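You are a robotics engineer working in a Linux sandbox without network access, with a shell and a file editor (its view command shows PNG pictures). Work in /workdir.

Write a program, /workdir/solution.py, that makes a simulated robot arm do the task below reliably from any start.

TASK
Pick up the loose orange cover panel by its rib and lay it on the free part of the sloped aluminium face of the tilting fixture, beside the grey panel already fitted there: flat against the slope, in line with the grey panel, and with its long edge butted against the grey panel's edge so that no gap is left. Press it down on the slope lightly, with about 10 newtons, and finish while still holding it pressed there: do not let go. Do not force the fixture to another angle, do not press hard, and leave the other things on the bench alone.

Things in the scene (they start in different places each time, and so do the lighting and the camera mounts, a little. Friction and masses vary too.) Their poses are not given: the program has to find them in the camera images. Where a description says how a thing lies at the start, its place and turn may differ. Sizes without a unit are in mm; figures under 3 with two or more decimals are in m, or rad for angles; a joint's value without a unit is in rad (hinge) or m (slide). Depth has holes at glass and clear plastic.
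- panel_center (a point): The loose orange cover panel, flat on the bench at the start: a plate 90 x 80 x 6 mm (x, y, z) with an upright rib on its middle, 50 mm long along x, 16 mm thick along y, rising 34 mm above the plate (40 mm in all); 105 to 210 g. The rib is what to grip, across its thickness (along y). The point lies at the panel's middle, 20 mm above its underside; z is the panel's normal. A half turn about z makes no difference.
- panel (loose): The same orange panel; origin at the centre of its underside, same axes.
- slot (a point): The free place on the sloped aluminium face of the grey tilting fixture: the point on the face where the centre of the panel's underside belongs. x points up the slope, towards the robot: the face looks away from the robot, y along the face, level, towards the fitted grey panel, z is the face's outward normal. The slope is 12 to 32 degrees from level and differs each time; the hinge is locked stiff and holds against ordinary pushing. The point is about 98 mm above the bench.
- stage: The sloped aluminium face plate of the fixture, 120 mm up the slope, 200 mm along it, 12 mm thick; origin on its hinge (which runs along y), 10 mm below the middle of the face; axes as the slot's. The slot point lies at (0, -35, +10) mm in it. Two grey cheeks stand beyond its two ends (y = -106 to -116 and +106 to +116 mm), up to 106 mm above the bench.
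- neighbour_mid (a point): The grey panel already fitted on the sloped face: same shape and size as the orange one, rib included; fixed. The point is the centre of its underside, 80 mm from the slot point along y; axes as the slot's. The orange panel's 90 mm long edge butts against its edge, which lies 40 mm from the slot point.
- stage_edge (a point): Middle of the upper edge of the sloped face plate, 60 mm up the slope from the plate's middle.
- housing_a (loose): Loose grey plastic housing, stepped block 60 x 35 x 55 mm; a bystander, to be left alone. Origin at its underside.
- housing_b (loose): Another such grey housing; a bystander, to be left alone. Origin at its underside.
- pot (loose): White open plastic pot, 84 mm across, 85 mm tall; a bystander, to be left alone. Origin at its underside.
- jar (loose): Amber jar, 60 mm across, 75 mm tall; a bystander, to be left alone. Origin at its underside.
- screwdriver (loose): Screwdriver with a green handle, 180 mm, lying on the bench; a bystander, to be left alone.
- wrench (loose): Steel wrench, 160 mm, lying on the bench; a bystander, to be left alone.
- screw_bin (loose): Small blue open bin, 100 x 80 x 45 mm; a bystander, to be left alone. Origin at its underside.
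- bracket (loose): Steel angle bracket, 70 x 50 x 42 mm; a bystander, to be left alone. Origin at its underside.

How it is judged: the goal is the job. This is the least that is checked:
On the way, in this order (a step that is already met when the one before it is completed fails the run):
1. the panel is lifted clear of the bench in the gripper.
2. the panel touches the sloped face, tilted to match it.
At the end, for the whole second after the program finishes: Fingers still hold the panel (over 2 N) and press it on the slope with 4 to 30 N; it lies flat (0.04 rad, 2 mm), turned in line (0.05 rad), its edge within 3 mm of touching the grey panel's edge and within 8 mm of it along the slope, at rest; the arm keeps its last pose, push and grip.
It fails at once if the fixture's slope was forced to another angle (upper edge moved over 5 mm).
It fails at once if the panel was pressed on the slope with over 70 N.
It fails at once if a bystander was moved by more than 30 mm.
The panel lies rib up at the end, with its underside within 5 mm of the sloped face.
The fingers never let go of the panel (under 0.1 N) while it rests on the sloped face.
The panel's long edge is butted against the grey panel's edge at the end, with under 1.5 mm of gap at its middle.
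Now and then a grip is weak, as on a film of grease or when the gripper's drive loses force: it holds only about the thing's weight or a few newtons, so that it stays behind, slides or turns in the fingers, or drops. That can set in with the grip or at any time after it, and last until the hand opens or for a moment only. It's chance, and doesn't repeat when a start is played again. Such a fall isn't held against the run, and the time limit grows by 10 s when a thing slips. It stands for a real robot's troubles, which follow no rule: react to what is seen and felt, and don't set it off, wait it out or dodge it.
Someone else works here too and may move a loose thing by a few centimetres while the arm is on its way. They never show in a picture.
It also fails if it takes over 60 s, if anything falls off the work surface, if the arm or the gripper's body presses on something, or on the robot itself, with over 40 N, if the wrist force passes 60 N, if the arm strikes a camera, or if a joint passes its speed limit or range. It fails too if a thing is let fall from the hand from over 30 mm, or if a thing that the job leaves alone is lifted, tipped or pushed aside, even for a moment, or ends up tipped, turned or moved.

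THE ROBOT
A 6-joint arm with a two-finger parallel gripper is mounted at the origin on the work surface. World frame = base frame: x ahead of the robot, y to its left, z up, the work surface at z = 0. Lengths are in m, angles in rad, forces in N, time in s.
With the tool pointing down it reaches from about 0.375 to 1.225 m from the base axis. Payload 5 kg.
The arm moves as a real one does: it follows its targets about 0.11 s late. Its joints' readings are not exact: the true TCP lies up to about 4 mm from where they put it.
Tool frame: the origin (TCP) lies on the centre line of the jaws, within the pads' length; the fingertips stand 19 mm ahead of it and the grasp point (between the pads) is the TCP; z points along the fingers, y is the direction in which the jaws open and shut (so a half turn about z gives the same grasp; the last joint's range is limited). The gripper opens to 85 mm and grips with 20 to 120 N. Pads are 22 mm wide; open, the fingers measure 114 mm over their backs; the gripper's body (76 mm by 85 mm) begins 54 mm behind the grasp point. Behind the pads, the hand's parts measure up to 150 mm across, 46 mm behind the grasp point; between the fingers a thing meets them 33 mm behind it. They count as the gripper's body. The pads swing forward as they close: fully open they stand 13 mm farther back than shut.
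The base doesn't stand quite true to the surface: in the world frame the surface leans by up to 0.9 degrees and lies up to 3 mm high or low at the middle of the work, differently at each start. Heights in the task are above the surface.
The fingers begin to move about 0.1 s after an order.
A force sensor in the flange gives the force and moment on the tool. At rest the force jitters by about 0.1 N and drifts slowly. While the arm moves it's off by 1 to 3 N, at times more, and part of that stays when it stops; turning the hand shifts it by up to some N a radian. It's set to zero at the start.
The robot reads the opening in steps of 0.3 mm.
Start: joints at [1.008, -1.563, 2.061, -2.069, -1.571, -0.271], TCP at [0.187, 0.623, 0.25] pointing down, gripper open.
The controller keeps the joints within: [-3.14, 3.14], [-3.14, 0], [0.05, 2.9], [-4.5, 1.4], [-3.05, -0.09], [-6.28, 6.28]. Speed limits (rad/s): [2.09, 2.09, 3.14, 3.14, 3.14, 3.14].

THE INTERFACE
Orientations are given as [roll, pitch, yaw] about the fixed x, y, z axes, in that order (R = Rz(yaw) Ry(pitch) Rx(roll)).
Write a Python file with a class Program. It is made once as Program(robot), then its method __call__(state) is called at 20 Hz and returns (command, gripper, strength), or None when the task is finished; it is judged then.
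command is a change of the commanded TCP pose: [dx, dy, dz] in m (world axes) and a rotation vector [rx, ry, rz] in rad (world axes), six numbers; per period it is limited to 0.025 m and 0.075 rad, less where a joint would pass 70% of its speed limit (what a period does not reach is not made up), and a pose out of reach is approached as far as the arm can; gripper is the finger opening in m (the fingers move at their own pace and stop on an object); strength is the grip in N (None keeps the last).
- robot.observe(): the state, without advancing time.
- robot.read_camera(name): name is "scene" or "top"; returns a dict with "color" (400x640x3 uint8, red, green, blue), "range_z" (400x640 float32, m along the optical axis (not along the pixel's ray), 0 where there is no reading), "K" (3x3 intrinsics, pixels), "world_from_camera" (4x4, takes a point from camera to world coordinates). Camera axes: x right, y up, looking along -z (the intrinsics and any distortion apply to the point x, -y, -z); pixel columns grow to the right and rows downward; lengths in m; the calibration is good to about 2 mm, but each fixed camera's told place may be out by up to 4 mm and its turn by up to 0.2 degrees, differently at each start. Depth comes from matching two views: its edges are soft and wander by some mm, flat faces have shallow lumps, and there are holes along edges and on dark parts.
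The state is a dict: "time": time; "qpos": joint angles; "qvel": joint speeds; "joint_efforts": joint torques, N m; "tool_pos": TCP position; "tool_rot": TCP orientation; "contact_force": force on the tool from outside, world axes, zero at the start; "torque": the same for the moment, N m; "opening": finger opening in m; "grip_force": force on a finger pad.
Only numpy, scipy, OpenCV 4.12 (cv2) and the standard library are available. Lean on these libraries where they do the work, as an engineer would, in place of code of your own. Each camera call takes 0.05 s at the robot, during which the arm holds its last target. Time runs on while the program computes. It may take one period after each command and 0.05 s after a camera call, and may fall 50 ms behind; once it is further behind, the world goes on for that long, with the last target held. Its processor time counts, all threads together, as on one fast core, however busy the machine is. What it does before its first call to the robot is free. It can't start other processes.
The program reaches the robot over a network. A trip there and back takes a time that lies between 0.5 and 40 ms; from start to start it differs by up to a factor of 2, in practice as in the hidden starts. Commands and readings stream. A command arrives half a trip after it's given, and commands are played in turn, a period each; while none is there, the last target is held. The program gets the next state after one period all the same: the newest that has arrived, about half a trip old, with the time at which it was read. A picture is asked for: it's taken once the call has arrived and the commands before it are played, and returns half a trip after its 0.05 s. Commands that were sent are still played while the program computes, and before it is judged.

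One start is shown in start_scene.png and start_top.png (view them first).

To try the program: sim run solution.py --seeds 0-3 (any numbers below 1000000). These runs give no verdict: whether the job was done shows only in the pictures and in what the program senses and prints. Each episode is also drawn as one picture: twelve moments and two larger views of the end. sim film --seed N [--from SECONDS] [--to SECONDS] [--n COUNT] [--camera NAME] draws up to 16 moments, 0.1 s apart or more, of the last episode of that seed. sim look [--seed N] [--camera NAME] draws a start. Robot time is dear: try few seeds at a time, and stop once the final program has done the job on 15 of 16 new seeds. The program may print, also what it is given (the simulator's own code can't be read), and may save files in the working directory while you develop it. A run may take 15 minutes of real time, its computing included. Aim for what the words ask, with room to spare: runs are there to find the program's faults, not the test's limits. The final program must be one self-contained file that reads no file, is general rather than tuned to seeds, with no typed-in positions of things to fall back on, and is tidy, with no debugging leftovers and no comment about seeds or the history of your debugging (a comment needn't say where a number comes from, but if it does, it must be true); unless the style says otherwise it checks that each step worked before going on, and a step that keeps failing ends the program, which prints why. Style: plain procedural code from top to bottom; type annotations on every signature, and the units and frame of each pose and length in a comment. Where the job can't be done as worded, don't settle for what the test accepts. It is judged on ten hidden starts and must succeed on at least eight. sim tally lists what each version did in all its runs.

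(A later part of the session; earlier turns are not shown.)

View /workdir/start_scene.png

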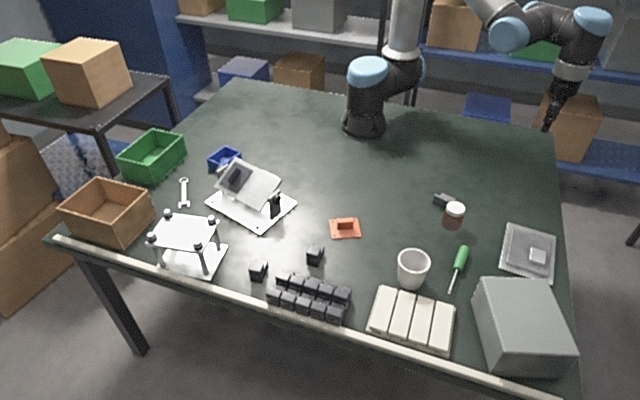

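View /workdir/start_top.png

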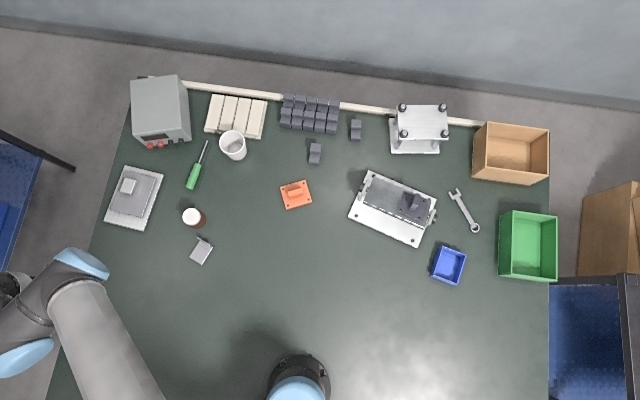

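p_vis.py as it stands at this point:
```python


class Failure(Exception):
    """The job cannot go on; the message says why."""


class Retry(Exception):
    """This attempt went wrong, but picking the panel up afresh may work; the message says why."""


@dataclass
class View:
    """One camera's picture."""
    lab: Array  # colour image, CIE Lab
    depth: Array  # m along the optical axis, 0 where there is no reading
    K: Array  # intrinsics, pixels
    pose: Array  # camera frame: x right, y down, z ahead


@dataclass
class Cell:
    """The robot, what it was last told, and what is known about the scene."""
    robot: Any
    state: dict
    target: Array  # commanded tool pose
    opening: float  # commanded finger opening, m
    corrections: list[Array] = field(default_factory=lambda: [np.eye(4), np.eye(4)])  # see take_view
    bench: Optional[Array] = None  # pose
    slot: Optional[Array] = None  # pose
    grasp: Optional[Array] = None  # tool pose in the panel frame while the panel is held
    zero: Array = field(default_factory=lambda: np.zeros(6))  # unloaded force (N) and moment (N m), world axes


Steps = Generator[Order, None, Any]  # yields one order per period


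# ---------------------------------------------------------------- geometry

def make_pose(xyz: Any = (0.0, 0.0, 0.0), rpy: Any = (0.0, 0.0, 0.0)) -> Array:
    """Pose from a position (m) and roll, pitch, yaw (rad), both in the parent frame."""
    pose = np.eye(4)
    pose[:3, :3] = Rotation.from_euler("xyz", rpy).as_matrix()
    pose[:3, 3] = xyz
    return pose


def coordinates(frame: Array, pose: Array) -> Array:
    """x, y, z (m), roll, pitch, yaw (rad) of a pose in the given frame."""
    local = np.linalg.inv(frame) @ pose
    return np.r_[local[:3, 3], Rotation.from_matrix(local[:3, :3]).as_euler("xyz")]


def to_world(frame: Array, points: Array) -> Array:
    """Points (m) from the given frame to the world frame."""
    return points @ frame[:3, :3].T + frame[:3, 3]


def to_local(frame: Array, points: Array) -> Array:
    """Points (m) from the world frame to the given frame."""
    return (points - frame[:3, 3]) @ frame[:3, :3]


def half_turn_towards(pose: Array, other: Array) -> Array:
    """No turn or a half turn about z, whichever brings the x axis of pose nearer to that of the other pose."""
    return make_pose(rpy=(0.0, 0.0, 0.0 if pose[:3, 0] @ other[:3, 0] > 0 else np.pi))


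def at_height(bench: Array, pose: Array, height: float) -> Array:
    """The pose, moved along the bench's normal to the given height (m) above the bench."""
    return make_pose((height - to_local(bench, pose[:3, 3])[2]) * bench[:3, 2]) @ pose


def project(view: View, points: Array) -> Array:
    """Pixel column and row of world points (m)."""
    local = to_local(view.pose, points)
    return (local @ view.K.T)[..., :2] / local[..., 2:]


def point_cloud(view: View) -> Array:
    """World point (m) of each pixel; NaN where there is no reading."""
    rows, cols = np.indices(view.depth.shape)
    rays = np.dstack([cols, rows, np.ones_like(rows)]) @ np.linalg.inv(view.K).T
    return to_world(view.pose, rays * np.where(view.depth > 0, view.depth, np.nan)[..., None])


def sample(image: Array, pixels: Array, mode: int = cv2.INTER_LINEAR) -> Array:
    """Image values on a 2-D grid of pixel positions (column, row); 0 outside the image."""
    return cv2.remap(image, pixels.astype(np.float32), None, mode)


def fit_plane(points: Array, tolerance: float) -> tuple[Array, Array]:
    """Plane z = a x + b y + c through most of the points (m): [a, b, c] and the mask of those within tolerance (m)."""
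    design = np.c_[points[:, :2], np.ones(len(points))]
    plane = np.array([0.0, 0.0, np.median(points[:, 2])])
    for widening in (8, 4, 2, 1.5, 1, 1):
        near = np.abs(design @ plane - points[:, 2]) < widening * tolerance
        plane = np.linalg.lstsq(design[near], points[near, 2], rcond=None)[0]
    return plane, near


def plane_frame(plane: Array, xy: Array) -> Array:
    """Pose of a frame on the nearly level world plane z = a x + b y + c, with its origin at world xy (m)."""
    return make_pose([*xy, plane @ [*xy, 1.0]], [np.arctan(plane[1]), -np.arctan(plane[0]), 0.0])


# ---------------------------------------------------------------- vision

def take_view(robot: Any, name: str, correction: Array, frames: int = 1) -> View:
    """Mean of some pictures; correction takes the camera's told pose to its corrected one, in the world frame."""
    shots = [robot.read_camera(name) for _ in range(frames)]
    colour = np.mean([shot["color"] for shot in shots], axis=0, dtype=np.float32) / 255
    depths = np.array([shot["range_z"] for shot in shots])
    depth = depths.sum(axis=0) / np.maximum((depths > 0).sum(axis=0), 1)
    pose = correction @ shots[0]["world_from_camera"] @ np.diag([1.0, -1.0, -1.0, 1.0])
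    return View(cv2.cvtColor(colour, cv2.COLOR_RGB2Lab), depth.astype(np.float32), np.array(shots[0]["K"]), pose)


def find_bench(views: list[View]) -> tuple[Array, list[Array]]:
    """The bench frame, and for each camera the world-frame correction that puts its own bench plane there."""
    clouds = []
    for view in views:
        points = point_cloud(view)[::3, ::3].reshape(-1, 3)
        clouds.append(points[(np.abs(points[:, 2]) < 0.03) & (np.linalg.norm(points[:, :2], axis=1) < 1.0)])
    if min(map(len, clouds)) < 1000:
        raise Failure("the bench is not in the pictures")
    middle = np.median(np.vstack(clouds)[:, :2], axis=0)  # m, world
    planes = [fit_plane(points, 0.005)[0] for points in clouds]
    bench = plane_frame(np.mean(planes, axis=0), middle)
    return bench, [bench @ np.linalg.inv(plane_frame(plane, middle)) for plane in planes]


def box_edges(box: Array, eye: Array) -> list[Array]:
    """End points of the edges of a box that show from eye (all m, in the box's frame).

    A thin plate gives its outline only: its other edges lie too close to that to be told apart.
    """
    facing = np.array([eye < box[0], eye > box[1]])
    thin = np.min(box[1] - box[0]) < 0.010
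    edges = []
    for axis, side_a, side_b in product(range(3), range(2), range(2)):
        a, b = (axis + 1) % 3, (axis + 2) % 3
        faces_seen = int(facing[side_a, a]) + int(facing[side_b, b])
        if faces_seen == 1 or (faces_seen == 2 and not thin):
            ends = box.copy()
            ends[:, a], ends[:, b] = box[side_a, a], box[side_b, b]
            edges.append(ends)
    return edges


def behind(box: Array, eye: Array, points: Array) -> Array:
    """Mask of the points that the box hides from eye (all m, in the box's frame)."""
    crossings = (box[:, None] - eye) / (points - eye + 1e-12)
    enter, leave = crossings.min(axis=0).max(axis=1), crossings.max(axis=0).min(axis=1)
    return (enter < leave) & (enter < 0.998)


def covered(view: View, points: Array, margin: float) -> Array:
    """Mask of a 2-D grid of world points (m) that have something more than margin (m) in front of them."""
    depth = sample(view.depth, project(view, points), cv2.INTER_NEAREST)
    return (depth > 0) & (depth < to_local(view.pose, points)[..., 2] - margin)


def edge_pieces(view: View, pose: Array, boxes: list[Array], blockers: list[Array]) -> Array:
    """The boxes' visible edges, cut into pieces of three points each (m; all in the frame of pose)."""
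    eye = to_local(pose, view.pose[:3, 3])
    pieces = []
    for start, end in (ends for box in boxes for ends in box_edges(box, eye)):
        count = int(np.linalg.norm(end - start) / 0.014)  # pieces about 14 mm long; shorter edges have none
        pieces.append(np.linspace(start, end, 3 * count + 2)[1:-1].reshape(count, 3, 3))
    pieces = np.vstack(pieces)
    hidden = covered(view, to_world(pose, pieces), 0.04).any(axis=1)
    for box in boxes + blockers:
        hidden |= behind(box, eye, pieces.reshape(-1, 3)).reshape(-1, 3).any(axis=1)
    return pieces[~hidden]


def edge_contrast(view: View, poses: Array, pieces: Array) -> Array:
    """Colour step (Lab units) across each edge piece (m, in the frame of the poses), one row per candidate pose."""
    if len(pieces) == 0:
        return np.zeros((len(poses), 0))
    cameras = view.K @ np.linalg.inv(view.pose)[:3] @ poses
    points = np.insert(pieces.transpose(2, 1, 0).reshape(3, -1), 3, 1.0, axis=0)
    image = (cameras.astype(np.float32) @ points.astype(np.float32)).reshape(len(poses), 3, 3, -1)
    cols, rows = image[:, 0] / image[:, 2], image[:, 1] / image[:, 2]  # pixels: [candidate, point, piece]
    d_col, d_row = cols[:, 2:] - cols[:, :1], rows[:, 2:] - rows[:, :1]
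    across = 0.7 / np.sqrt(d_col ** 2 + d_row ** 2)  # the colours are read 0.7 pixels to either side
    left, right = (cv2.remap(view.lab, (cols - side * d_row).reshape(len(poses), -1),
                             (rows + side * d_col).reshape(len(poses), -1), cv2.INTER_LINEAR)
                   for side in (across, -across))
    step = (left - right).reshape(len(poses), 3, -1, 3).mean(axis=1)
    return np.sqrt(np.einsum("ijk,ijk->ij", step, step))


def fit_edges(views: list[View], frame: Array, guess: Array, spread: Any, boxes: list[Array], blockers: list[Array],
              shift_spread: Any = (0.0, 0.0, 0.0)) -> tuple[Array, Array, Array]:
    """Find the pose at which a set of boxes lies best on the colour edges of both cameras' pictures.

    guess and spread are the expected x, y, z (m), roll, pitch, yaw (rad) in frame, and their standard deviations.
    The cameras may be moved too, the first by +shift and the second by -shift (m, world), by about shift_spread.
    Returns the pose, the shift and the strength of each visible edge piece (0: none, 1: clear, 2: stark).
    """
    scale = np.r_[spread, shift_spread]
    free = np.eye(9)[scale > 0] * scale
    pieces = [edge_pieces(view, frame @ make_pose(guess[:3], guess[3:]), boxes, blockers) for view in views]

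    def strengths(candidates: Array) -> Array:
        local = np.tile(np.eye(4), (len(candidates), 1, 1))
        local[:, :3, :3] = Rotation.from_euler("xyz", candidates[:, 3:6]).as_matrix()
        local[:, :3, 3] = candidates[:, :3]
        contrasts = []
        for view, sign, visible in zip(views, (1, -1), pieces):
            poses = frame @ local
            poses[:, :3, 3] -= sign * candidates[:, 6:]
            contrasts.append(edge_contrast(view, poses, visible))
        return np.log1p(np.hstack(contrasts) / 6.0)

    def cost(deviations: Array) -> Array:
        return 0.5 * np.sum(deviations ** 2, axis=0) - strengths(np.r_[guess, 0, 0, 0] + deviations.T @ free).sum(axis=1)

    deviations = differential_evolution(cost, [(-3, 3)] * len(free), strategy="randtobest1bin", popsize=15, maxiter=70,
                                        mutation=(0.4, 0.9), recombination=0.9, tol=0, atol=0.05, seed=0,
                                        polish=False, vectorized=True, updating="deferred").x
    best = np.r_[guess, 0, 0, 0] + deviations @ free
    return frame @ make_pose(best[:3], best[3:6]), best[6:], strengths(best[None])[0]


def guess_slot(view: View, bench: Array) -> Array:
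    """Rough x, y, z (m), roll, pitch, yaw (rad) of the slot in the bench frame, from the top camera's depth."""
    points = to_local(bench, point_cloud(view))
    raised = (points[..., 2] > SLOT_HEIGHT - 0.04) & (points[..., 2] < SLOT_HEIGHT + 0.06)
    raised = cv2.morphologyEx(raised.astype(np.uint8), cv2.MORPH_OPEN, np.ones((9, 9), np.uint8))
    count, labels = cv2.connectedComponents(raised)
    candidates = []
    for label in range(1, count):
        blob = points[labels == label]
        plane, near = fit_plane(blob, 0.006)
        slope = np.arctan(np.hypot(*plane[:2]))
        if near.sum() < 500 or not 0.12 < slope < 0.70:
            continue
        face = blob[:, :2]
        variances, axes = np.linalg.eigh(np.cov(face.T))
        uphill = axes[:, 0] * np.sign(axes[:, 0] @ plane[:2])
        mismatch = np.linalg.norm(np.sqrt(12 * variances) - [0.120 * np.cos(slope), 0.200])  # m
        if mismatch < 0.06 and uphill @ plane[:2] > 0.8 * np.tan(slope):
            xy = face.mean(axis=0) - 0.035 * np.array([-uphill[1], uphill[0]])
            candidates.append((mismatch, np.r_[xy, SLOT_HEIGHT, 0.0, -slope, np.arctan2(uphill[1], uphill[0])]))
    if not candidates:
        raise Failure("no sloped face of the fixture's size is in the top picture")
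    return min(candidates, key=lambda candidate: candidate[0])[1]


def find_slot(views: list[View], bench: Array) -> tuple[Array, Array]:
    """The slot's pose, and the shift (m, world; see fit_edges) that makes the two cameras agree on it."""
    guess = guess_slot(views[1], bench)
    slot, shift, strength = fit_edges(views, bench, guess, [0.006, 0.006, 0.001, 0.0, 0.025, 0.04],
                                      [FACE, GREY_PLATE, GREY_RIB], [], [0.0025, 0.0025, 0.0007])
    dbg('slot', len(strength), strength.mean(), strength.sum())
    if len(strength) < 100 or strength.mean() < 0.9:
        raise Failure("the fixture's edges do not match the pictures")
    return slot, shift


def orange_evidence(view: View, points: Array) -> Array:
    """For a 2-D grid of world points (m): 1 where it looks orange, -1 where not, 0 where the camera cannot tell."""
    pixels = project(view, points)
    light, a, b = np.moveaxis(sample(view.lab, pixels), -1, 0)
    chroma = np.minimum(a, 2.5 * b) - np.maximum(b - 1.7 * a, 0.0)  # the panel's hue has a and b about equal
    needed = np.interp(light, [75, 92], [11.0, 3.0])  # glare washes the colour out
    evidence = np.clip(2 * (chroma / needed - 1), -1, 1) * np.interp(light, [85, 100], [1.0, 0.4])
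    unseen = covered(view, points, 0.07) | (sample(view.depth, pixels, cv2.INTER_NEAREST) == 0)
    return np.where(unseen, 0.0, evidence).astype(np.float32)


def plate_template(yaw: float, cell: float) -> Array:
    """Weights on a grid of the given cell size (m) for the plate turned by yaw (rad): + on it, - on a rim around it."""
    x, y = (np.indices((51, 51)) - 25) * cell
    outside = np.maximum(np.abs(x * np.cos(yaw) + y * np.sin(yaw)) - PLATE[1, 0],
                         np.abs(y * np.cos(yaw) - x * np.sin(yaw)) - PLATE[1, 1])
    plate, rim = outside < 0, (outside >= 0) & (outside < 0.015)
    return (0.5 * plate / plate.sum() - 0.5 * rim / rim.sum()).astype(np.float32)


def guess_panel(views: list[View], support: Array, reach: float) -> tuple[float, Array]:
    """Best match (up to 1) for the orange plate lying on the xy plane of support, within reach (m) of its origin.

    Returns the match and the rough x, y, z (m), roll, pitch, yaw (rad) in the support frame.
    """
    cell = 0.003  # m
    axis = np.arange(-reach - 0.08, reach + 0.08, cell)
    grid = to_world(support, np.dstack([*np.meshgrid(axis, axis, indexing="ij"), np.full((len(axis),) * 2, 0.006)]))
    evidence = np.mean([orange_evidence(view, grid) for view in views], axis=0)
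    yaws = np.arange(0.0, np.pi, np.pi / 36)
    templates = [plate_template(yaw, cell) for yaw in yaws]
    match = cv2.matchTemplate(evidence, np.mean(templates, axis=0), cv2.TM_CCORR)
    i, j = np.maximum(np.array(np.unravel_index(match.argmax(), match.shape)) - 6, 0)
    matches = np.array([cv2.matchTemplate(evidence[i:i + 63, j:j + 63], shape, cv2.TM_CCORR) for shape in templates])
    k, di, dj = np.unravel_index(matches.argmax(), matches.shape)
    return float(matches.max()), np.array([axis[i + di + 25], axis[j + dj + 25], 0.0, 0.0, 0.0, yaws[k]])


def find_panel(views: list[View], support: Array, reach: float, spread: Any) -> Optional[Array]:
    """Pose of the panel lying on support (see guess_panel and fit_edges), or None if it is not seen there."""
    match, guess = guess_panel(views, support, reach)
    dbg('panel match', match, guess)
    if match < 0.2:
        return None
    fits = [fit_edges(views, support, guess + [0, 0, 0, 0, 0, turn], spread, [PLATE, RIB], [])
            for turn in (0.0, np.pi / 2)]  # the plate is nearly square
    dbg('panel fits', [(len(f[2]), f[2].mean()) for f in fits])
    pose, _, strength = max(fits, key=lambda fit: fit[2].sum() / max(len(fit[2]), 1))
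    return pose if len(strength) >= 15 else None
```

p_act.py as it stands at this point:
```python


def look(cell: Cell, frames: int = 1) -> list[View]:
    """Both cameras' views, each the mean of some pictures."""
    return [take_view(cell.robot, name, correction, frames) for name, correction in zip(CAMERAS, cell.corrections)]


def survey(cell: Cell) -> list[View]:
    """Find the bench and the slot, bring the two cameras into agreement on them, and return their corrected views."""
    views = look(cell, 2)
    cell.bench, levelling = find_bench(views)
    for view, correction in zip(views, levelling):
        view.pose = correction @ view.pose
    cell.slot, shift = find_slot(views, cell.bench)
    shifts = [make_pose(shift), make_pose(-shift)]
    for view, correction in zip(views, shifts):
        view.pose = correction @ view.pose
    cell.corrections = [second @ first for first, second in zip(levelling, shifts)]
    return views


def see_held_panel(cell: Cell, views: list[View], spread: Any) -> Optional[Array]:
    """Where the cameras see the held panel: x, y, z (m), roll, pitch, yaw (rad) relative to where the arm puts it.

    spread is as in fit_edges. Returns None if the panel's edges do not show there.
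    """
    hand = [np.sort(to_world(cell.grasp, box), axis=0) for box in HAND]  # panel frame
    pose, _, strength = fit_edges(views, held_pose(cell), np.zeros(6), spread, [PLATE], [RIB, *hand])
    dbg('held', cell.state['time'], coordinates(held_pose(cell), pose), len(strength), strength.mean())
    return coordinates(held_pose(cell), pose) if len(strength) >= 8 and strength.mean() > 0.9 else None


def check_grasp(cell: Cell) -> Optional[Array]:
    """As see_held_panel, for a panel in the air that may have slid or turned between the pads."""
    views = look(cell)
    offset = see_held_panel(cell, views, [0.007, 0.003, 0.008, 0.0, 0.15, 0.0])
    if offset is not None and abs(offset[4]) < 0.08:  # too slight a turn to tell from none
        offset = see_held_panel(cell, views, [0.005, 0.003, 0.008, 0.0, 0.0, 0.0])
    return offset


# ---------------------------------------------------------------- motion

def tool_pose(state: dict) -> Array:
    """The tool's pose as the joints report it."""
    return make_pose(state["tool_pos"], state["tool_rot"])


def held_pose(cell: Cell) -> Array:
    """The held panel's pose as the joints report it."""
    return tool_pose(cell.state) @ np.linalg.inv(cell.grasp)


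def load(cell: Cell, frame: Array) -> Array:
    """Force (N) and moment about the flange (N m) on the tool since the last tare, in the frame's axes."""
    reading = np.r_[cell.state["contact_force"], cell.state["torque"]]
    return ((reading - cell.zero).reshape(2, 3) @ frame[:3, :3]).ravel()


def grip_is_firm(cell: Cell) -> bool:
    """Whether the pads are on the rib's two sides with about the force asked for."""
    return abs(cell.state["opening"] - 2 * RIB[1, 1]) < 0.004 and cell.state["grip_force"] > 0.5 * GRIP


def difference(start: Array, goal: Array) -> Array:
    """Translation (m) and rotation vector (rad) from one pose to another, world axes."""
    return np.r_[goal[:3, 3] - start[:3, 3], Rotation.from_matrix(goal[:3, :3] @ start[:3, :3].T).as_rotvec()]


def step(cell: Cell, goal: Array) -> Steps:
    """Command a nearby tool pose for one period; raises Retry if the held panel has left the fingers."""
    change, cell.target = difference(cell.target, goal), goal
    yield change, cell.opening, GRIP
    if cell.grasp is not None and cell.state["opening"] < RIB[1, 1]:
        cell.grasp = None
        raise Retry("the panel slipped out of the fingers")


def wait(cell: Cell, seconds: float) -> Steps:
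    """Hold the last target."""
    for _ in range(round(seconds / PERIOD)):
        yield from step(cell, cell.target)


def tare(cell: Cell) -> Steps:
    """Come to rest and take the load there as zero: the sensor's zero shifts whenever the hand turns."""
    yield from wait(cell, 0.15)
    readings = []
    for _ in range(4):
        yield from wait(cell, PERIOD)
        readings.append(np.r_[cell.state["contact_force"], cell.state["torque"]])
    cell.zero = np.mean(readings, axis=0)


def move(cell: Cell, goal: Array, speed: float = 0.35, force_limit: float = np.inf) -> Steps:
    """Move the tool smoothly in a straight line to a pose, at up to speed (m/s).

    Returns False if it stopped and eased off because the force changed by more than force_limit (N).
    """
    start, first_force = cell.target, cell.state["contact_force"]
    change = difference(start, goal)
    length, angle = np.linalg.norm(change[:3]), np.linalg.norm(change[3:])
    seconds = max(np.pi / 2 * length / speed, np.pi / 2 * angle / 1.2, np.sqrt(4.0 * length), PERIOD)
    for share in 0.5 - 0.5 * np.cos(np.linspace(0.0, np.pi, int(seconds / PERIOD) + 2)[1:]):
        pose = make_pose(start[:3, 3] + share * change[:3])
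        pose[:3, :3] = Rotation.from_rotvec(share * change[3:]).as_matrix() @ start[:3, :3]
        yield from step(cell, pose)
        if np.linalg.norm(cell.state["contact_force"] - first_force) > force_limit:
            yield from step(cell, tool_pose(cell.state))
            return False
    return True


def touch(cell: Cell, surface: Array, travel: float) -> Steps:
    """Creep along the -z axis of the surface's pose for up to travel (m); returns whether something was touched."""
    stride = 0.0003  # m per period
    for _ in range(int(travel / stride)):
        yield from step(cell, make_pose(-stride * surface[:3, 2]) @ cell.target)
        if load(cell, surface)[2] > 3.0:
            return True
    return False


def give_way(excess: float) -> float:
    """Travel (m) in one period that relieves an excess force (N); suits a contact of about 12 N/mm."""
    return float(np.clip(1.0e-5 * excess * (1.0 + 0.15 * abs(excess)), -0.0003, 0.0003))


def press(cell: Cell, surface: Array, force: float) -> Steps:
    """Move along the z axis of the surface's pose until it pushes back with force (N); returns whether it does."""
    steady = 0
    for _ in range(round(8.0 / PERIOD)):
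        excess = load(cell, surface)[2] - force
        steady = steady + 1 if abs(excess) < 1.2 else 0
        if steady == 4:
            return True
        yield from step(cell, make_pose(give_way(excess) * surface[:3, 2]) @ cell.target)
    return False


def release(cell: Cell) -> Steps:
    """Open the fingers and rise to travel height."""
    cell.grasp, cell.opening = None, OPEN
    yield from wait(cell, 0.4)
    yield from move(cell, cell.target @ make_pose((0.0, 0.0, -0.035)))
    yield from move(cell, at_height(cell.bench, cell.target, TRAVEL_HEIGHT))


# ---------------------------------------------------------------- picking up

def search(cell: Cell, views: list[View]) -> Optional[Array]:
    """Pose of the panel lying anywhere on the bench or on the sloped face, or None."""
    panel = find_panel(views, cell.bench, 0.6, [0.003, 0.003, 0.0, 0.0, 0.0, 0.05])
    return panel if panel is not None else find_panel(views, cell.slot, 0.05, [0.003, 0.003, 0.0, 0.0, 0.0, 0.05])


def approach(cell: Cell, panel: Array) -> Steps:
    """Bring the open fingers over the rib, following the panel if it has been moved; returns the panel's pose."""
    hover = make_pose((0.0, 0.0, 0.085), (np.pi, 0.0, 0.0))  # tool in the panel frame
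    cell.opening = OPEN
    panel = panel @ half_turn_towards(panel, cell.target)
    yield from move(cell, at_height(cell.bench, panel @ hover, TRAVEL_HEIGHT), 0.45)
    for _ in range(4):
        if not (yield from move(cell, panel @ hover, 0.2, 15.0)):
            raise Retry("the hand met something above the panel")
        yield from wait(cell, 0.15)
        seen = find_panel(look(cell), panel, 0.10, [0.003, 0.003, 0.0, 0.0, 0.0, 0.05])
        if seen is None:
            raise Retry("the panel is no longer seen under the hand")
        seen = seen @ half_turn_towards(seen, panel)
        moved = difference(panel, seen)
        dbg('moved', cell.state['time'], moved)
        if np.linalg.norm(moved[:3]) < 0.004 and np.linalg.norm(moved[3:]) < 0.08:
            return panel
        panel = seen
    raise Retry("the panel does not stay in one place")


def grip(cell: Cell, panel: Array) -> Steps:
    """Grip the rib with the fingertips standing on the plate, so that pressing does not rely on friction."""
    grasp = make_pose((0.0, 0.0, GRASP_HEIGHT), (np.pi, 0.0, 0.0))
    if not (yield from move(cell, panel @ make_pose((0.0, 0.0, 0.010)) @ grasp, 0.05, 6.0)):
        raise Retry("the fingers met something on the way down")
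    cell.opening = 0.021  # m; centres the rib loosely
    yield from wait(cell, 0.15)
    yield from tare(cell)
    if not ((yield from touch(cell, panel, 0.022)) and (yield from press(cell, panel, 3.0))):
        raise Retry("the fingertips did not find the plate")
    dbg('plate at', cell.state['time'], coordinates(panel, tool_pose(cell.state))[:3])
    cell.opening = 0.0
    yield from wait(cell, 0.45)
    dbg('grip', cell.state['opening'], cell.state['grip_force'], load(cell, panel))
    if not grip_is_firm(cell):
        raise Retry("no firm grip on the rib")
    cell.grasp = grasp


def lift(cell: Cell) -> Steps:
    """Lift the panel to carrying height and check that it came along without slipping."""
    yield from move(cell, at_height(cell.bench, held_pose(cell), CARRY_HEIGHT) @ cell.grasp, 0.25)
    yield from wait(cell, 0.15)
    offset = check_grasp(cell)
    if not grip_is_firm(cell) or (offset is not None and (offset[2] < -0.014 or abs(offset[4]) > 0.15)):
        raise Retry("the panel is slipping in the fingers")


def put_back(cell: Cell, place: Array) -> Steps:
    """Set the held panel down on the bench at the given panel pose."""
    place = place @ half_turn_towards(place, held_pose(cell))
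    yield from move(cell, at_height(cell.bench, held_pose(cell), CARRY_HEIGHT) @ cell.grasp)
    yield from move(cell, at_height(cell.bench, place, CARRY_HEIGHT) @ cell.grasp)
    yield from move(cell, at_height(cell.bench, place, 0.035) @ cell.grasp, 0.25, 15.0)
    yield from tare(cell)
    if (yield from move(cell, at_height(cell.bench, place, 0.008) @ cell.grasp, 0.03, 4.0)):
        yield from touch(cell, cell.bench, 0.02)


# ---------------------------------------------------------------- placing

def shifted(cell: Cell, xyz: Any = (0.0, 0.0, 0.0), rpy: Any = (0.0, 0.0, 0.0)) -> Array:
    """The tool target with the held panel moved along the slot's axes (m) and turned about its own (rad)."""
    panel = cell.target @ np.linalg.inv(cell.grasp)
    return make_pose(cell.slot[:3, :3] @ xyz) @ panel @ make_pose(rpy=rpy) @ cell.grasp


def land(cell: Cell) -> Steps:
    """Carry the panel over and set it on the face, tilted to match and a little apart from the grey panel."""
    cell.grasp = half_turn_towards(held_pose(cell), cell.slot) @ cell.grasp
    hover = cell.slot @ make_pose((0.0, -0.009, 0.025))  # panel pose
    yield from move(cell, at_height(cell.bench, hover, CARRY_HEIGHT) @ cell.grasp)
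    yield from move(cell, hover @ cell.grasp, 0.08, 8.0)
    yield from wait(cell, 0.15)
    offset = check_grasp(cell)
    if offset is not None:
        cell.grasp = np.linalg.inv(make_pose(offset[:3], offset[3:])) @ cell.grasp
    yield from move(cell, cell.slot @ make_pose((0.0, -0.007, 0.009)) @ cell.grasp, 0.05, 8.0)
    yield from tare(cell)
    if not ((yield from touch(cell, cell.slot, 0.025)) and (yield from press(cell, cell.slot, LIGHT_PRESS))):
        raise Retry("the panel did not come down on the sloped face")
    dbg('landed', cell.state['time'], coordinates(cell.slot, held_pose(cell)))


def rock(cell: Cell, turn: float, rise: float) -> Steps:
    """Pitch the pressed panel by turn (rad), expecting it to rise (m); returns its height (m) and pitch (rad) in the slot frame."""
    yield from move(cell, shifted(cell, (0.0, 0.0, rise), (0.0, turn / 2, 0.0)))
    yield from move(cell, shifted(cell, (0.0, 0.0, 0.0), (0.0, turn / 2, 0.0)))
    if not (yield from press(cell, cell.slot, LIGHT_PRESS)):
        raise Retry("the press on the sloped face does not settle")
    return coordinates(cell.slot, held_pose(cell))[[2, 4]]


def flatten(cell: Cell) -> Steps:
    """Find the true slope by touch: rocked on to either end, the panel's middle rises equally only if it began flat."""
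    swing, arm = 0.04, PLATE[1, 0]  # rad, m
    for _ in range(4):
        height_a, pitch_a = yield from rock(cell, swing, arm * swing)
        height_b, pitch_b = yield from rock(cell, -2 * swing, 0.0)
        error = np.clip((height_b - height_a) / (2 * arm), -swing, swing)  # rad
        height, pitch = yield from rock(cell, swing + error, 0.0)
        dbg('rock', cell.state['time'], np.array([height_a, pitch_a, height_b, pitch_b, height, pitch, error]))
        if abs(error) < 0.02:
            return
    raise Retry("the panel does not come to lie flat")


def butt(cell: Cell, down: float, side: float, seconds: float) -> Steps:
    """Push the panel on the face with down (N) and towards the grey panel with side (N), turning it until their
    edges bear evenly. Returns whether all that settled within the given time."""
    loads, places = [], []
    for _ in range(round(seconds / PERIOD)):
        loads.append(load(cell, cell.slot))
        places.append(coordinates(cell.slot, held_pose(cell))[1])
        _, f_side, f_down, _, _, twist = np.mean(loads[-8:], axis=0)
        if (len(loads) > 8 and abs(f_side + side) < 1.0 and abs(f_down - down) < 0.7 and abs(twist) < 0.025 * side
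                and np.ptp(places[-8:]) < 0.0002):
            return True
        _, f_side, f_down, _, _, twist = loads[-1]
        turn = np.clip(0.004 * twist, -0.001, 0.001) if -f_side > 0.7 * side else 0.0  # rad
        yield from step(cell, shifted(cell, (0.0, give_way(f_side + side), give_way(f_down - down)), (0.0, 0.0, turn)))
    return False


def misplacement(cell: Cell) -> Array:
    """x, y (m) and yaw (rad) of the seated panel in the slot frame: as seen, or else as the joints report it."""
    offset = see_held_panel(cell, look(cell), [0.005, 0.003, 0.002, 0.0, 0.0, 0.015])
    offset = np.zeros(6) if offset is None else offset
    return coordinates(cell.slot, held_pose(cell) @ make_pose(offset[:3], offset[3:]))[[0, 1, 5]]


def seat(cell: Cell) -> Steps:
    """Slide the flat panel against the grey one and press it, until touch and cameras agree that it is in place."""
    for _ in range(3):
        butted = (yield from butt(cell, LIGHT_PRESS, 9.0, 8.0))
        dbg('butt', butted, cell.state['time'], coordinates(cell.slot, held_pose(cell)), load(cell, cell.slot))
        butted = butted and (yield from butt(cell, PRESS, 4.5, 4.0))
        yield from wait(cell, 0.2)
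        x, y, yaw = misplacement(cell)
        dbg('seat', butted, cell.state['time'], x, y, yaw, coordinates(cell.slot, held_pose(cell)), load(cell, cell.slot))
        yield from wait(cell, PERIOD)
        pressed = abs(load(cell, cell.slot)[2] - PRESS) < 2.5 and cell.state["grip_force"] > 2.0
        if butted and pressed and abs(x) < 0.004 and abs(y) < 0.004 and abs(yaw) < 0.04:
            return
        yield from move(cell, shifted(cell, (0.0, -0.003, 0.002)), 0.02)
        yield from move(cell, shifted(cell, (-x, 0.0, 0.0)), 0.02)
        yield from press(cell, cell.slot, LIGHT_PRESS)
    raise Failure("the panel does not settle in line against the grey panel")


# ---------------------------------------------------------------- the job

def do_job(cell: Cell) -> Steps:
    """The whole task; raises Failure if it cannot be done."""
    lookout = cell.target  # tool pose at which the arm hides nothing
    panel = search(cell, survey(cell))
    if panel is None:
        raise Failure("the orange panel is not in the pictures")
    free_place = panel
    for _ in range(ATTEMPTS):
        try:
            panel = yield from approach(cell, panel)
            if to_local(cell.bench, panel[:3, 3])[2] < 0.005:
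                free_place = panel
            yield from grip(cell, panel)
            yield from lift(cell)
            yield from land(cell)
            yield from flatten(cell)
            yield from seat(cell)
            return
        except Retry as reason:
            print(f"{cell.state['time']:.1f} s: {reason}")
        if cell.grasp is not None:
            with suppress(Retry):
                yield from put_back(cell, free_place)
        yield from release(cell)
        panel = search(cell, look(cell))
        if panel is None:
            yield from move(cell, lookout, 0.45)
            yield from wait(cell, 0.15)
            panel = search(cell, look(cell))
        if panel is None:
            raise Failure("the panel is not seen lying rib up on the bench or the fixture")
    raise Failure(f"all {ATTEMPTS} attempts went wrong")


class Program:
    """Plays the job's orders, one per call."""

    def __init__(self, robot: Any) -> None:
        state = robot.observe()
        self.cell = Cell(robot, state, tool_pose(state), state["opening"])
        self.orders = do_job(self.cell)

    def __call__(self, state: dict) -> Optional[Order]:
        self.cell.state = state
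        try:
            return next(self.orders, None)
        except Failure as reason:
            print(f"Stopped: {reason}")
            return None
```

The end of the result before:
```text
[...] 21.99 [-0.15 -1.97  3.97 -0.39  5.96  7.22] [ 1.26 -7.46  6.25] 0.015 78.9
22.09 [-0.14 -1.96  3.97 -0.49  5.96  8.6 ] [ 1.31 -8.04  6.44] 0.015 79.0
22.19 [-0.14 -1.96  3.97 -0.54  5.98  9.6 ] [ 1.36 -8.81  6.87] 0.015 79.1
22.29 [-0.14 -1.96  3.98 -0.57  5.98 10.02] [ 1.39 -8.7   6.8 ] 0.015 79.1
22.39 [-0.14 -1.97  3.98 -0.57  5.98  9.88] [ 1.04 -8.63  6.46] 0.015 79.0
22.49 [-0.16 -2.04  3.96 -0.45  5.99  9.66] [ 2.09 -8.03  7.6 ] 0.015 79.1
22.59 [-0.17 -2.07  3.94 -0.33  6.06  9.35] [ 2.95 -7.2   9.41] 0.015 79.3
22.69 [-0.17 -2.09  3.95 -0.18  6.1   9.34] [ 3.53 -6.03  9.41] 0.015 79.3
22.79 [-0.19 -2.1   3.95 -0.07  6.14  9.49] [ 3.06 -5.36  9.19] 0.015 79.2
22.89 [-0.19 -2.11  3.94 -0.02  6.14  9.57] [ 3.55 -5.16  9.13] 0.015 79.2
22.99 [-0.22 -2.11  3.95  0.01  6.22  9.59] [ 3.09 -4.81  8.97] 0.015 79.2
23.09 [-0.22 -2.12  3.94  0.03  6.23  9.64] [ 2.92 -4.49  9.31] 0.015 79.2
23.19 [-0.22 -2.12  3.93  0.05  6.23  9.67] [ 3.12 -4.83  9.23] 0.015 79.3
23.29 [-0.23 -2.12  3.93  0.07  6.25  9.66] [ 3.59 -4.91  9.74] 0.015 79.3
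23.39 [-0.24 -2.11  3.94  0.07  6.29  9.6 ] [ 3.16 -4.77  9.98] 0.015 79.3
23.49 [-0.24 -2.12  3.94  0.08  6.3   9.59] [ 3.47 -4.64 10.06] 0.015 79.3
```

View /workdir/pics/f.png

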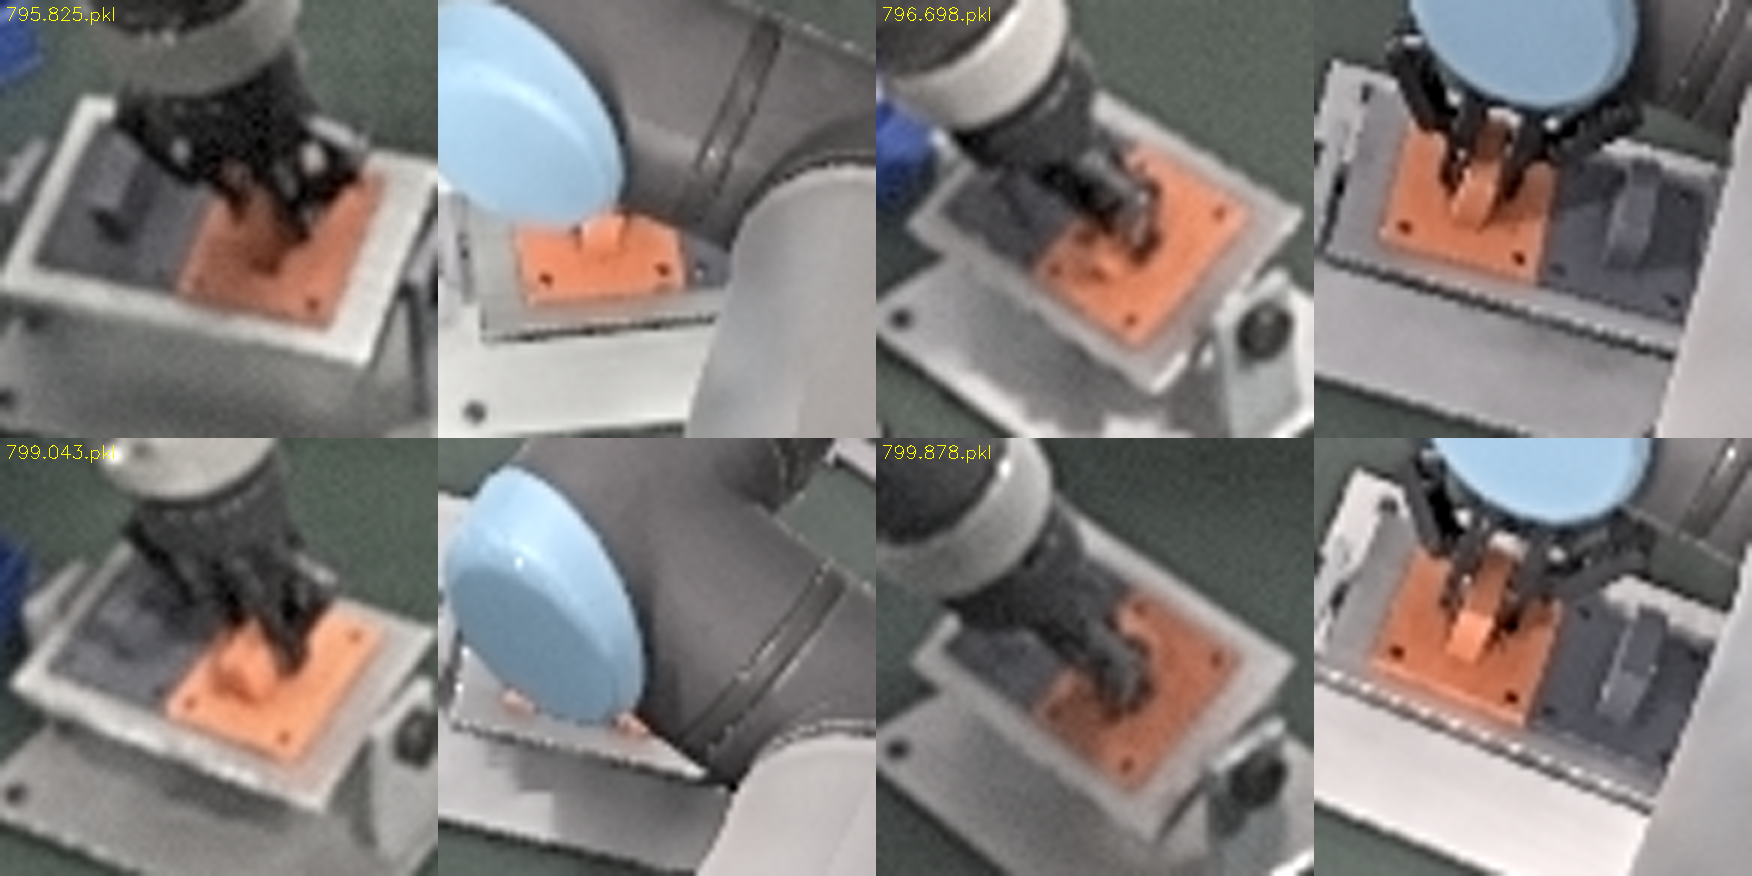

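```bash
cd /workdir; python3 - <<'E'
import re
def rep(s,a,b):
    assert s.count(a)==1,(a,s.count(a));return s.replace(a,b)
def cut(s,a,b,new):
    i=s.index(a);j=s.index(b,i);return s[:i]+new+s[j:]
h=open('p_head.py').read()
h=cut(h,'HAND = ','CAMERAS','''HAND = [np.array([[-0.016, -0.038, -0.040], [0.016, 0.038, 0.022]]),  # tool frame, generously: the fingers,
        np.array([[-0.022, -0.070, -0.090], [0.022, 0.070, -0.025]]),  # their links
        np.array([[-0.045, -0.048, -0.250], [0.045, 0.048, -0.050]])]  # and the body

''')
open('p_head.py','w').write(h)
s=open('p_vis.py').read()
s=rep(s,"    pose: Array  # camera frame: x right, y down, z ahead\n","    pose: Array  # camera frame: x right, y down, z ahead\n    tool: Array  # the tool's pose at the time\n")
s=rep(s,"def take_view(robot: Any, name: str, correction: Array, frames: int = 1)","def take_view(robot: Any, name: str, correction: Array, tool: Array, frames: int)")
s=rep(s,'''    return View(cv2.cvtColor(colour, cv2.COLOR_RGB2Lab), depth.astype(np.float32), np.array(shots[0]["K"]), pose)''','''    return View(cv2.cvtColor(colour, cv2.COLOR_RGB2Lab), depth.astype(np.float32), np.array(shots[0]["K"]), pose, tool)''')
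s=cut(s,'def covered(','def edge_pieces(','''def covered(view: View, points: Array, margin: float) -> Array:
    """Mask of a 2-D grid of world points (m) hidden by the hand or by a thing over margin (m) in front of them."""
    depth = sample(view.depth, project(view, points), cv2.INTER_NEAREST)
    hidden = (depth > 0) & (depth < to_local(view.pose, points)[..., 2] - margin)
    eye, local = to_local(view.tool, view.pose[:3, 3]), to_local(view.tool, points.reshape(-1, 3))
    for box in HAND:
        hidden |= behind(box, eye, local).reshape(hidden.shape)
    return hidden


''')
s=cut(s,'def find_panel(','return pose if len','''def find_panel(views: list[View], support: Array, reach: float, may_lean: bool) -> Optional[Array]:
    """Pose of the panel lying rib up on support (see guess_panel), or None if it is not seen there.

    With may_lean it may also lie a little raised or tilted, if that fits clearly better than lying flat.
    """
    match, guess = guess_panel(views, support, reach)
    dbg('panel match', match, guess)
    if match < 0.2:
        return None
    flat, leaning = [0.003, 0.003, 0.0, 0.0, 0.0, 0.05], [0.005, 0.005, 0.006, 0.08, 0.08, 0.06]  # m, rad
    fits = []
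    for turn in (0.0, np.pi / 2):  # the plate is nearly square
        for spread, handicap in [(flat, 0.0), (leaning, 0.15)] if may_lean else [(flat, 0.0)]:
            pose, _, strength = fit_edges(views, support, guess + [0, 0, 0, 0, 0, turn], spread, [PLATE, RIB], [])
            if len(strength) >= 15 and strength.mean() > 0.85:
                fits.append((strength.mean() - handicap, pose))
            dbg('  fit', len(strength), strength.mean(), coordinates(support, pose))
    return max(fits, key=lambda fit: fit[0])[1] if fits else None
''')
s=s[:s.index('return pose if len')]
open('p_vis.py','w').write(s)

a=open('p_act.py').read()
a=rep(a,"    return [take_view(cell.robot, name, correction, frames) for name, correction in zip(CAMERAS, cell.corrections)]","    return [take_view(cell.robot, name, correction, tool_pose(cell.state), frames)\n            for name, correction in zip(CAMERAS, cell.corrections)]")
a=cut(a,'def see_held_panel(','# -----','''def see_held_panel(views: list[View], expected: Array, spread: Any) -> Optional[Array]:
    """x, y, z (m), roll, pitch, yaw (rad) of the held panel relative to its expected pose; spread as in fit_edges.

    Returns None if the panel's edges do not show there.
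    """
    pose, _, strength = fit_edges(views, expected, np.zeros(6), spread, [PLATE], [RIB])
    dbg('held', coordinates(expected, pose), len(strength), strength.mean())
    return coordinates(expected, pose) if len(strength) >= 6 and strength.mean() > 0.8 else None


def see_slip(cell: Cell) -> Optional[Array]:
    """As see_held_panel, for a panel in the air that may have slid or turned between the pads."""
    views = look(cell)
    offset = see_held_panel(views, held_pose(cell), [0.007, 0.003, 0.008, 0.0, 0.15, 0.0])
    if offset is not None and abs(offset[4]) < 0.08:  # too slight a turn to tell from none
        offset = see_held_panel(views, held_pose(cell), [0.004, 0.003, 0.006, 0.0, 0.0, 0.0])
    return offset


''')
a=a.replace('check_grasp','see_slip')
a=cut(a,'def search(','def approach','''def search(cell: Cell, views: list[View]) -> Optional[Array]:
    """Pose of the panel lying anywhere on the bench or on the sloped face, or None."""
    panel = find_panel(views, cell.bench, 0.6, True)
    return panel if panel is not None else find_panel(views, cell.slot, 0.08, True)


''')
a=rep(a,"panel, 0.10, [0.003, 0.003, 0.0, 0.0, 0.0, 0.05])","panel, 0.10, False)")
a=cut(a,'def grip(','def lift','''def grip(cell: Cell, panel: Array) -> Steps:
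    """Grip the rib with the fingertips standing on the plate, so that pressing does not rely on friction."""
    margin = 0.014  # m by which the plate may be higher or lower than it looks
    if not (yield from move(cell, panel @ tool_above(GRASP_HEIGHT + margin), 0.05, 6.0)):
        raise Retry("the fingers met something on the way down")
    cell.opening = 0.021  # m; centres the rib loosely
    yield from wait(cell, 0.15)
    yield from tare(cell)
    if not ((yield from touch(cell, panel, 2 * margin)) and (yield from press(cell, panel, 3.0))):
        raise Retry("the fingertips did not find the plate")
    dbg('plate at', cell.state['time'], coordinates(panel, tool_pose(cell.state))[:3])
    cell.opening = 0.0
    yield from wait(cell, 0.45)
    dbg('grip', cell.state['opening'], cell.state['grip_force'], load(cell, panel))
    if not grip_is_firm(cell):
        raise Retry("no firm grip on the rib")
    cell.grasp = tool_above(to_local(panel, cell.state["tool_pos"])[2])


''')
a=rep(a,"hover = make_pose((0.0, 0.0, 0.085), (np.pi, 0.0, 0.0))  # tool in the panel frame","hover = tool_above(0.085)")
a=rep(a,"def search(",'''def tool_above(height: float) -> Array:
    """Tool pose in the panel frame: pointing down at the rib, jaws across it, height (m) above the underside."""
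    return make_pose((0.0, 0.0, height), (np.pi, 0.0, 0.0))


def search(''')
a=rep(a,"offset[2] < -0.014","offset[2] < -0.010")
a=cut(a,'def rock(','def butt','''def rock(cell: Cell, turn: float) -> Steps:
    """Pitch the lightly pressed panel by turn (rad); returns its height (m) in the slot frame."""
    periods = int(abs(turn) / 0.003) + 1
    for _ in range(periods):
        rise = give_way(load(cell, cell.slot)[2] - LIGHT_PRESS)
        yield from step(cell, shifted(cell, (0.0, 0.0, rise), (0.0, turn / periods, 0.0)))
    if not (yield from press(cell, cell.slot, LIGHT_PRESS)):
        raise Retry("the press on the sloped face does not settle")
    return to_local(cell.slot, held_pose(cell)[:3, 3])[2]


def flatten(cell: Cell) -> Steps:
    """Find the true slope by touch: rocked on to either end, the panel's middle rises equally only if it began flat."""
    swing = 0.03  # rad
    for _ in range(5):
        on_upper_end = yield from rock(cell, swing)
        on_lower_end = yield from rock(cell, -2 * swing)
        error = np.clip((on_lower_end - on_upper_end) / (2 * PLATE[1, 0]), -swing, swing)  # rad
        height = yield from rock(cell, swing + error)
        dbg('rock', cell.state['time'], np.array([on_upper_end, on_lower_end, height, error]))
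        if abs(error) < 0.6 * swing:
            return
    raise Retry("the panel does not come to lie flat")


''')
a=cut(a,'def misplacement(','# -----','''def misplacement(cell: Cell) -> Array:
    """x, y (m) and yaw (rad) in the slot frame of the panel lying on the face: as seen, else as the joints put it."""
    x, y, _, _, _, yaw = coordinates(cell.slot, held_pose(cell))
    expected = cell.slot @ make_pose((x, y, 0.0), (0.0, 0.0, yaw))
    offset = see_held_panel(look(cell), expected, [0.005, 0.003, 0.0, 0.0, 0.0, 0.015])
    if offset is None:
        print("The panel does not show on the slope; going by the arm's readings.")
        return np.array([x, y, yaw])
    return np.array([x, y, yaw]) + offset[[0, 1, 5]]


def seat(cell: Cell) -> Steps:
    """Slide the flat panel in line and against the grey one and press it, until touch and cameras agree."""
    x, _, _ = misplacement(cell)
    for _ in range(3):
        yield from move(cell, shifted(cell, (-x, 0.0, 0.0)), 0.01)
        butted = yield from butt(cell, LIGHT_PRESS, 9.0, 8.0)
        dbg('butt', x, butted, cell.state['time'], coordinates(cell.slot, held_pose(cell)), load(cell, cell.slot))
        butted = butted and (yield from butt(cell, PRESS, 4.5, 4.0))
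        x, y, yaw = misplacement(cell)
        yield from wait(cell, 0.2)
        dbg('seat', butted, cell.state['time'], x, y, yaw, coordinates(cell.slot, held_pose(cell)), load(cell, cell.slot))
        pressed = abs(load(cell, cell.slot)[2] - PRESS) < 2.5 and cell.state["grip_force"] > 2.0
        if butted and pressed and abs(x) < 0.004 and abs(y) < 0.004 and abs(yaw) < 0.04:
            return
        yield from move(cell, shifted(cell, (0.0, -0.002, 0.0)), 0.01)
        yield from press(cell, cell.slot, LIGHT_PRESS)
    raise Failure("the panel does not settle in line against the grey panel")


''')
open('p_act.py','w').write(a)
E
cat > t6.py <<'E'
import pickle,glob,sys,time
exec(open('p_head.py').read()+open('p_vis.py').read()+open('p_act.py').read())
np.set_printoptions(precision=4,suppress=True,linewidth=170)
dbg=print
for fn in sorted(glob.glob('data/r_*'))[-4:]:
    d=pickle.load(open(fn,'rb'));print(fn)
    for V,st,g in d['pics'][1:]:
        tp=make_pose(st['tool_pos'],st['tool_rot']);V=[View(**{**v,'tool':tp}) for v in V];t=time.process_time()
        if g is None: find_panel(V,tp@np.linalg.inv(tool_above(.085)),.1,False)
        else: see_held_panel(V,tp@np.linalg.inv(g),[0.007, 0.003, 0.008, 0.0, 0.15, 0.0])
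E
python3 t6.py
```

```text
data/r_1799215795.825.pkl
panel match 0.3849310874938965 [-0.012  -0.003   0.      0.      0.      1.5708]
  fit 36 1.0086418 [-0.0046 -0.0034  0.      0.      0.      1.59  ]
  fit 33 1.333190173369141 [-0.003  -0.0011 -0.      0.      0.     -3.1113]
held [ 0.0029 -0.0002 -0.0009  0.     -0.0224 -0.    ] 13 1.3954521208945716
held [ 0.0006  0.     -0.0036  0.     -0.033  -0.    ] 21 1.0803381
held [-0.0017  0.0005 -0.003  -0.     -0.0404  0.    ] 19 1.2248641
data/r_1799215796.698.pkl
panel match 0.4000280499458313 [ 0.006  -0.021   0.      0.      0.      3.0543]
  fit 39 1.3463247 [ 0.0034 -0.0186 -0.      0.      0.      3.1146]
  fit 38 1.061693 [ 0.0041 -0.0181  0.      0.      0.     -1.6895]
panel match 0.3913973271846771 [ 0.003  -0.003   0.      0.      0.      3.0543]
  fit 36 1.3078259 [ 0.0008 -0.0001  0.      0.      0.      3.1188]
  fit 40 1.0373124 [ 0.0017 -0.0005  0.      0.      0.     -1.6659]
held [ 0.0019 -0.0011 -0.0015 -0.      0.0124 -0.    ] 16 1.4378142
held [-0.0028 -0.0003 -0.0004 -0.     -0.0229 -0.    ] 25 1.1761501
held [ 0.0003 -0.0003  0.0012  0.     -0.0298  0.    ] 24 1.1035668
data/r_1799215799.043.pkl
panel match 0.3799319267272949 [0.018  0.018  0.     0.     0.     3.0543]
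  fit 33 1.4210258 [ 0.0173  0.0235 -0.      0.      0.      3.0958]
  fit 36 0.8102597 [ 0.0206  0.0201 -0.      0.      0.     -1.6599]
panel match 0.44870972633361816 [ 0.     -0.006   0.      0.      0.      0.0873]
  fit 38 1.2859178 [-0.0003 -0.0005  0.      0.      0.      0.0684]
  fit 37 0.88690907 [-0.004  -0.0026  0.      0.      0.      1.604 ]
panel match 0.42970582842826843 [ 0.     -0.003   0.      0.      0.      3.0543]
  fit 36 1.2787409 [0.0004 0.0018 0.     0.     0.     3.0907]
  fit 37 0.913568 [-0.0035  0.0004  0.      0.      0.     -1.6505]
held [ 0.0024  0.0002  0.0019  0.     -0.0007  0.    ] 18 1.5566596
held [-0.0061  0.0022  0.0064  0.      0.0326  0.    ] 21 1.261515
held [ 0.0022  0.0015 -0.0004  0.      0.0313  0.    ] 14 1.1037239
data/r_1799215799.878.pkl
panel match 0.4175768196582794 [-0.006  0.     0.     0.     0.     0.   ]
  fit 33 1.306693 [ 0.0001  0.0005  0.     -0.      0.      0.0109]
  fit 37 0.88591623 [-0.0023  0.0033  0.      0.      0.      1.6   ]
held [ 0.0038  0.0005  0.0086  0.      0.0386 -0.    ] 12 1.3112673414623857
held [ 0.0069  0.      0.0077  0.     -0.012   0.    ] 27 1.0698415
held [-0.0007  0.     -0.0002 -0.     -0.0289 -0.    ] 23 1.1243751
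```

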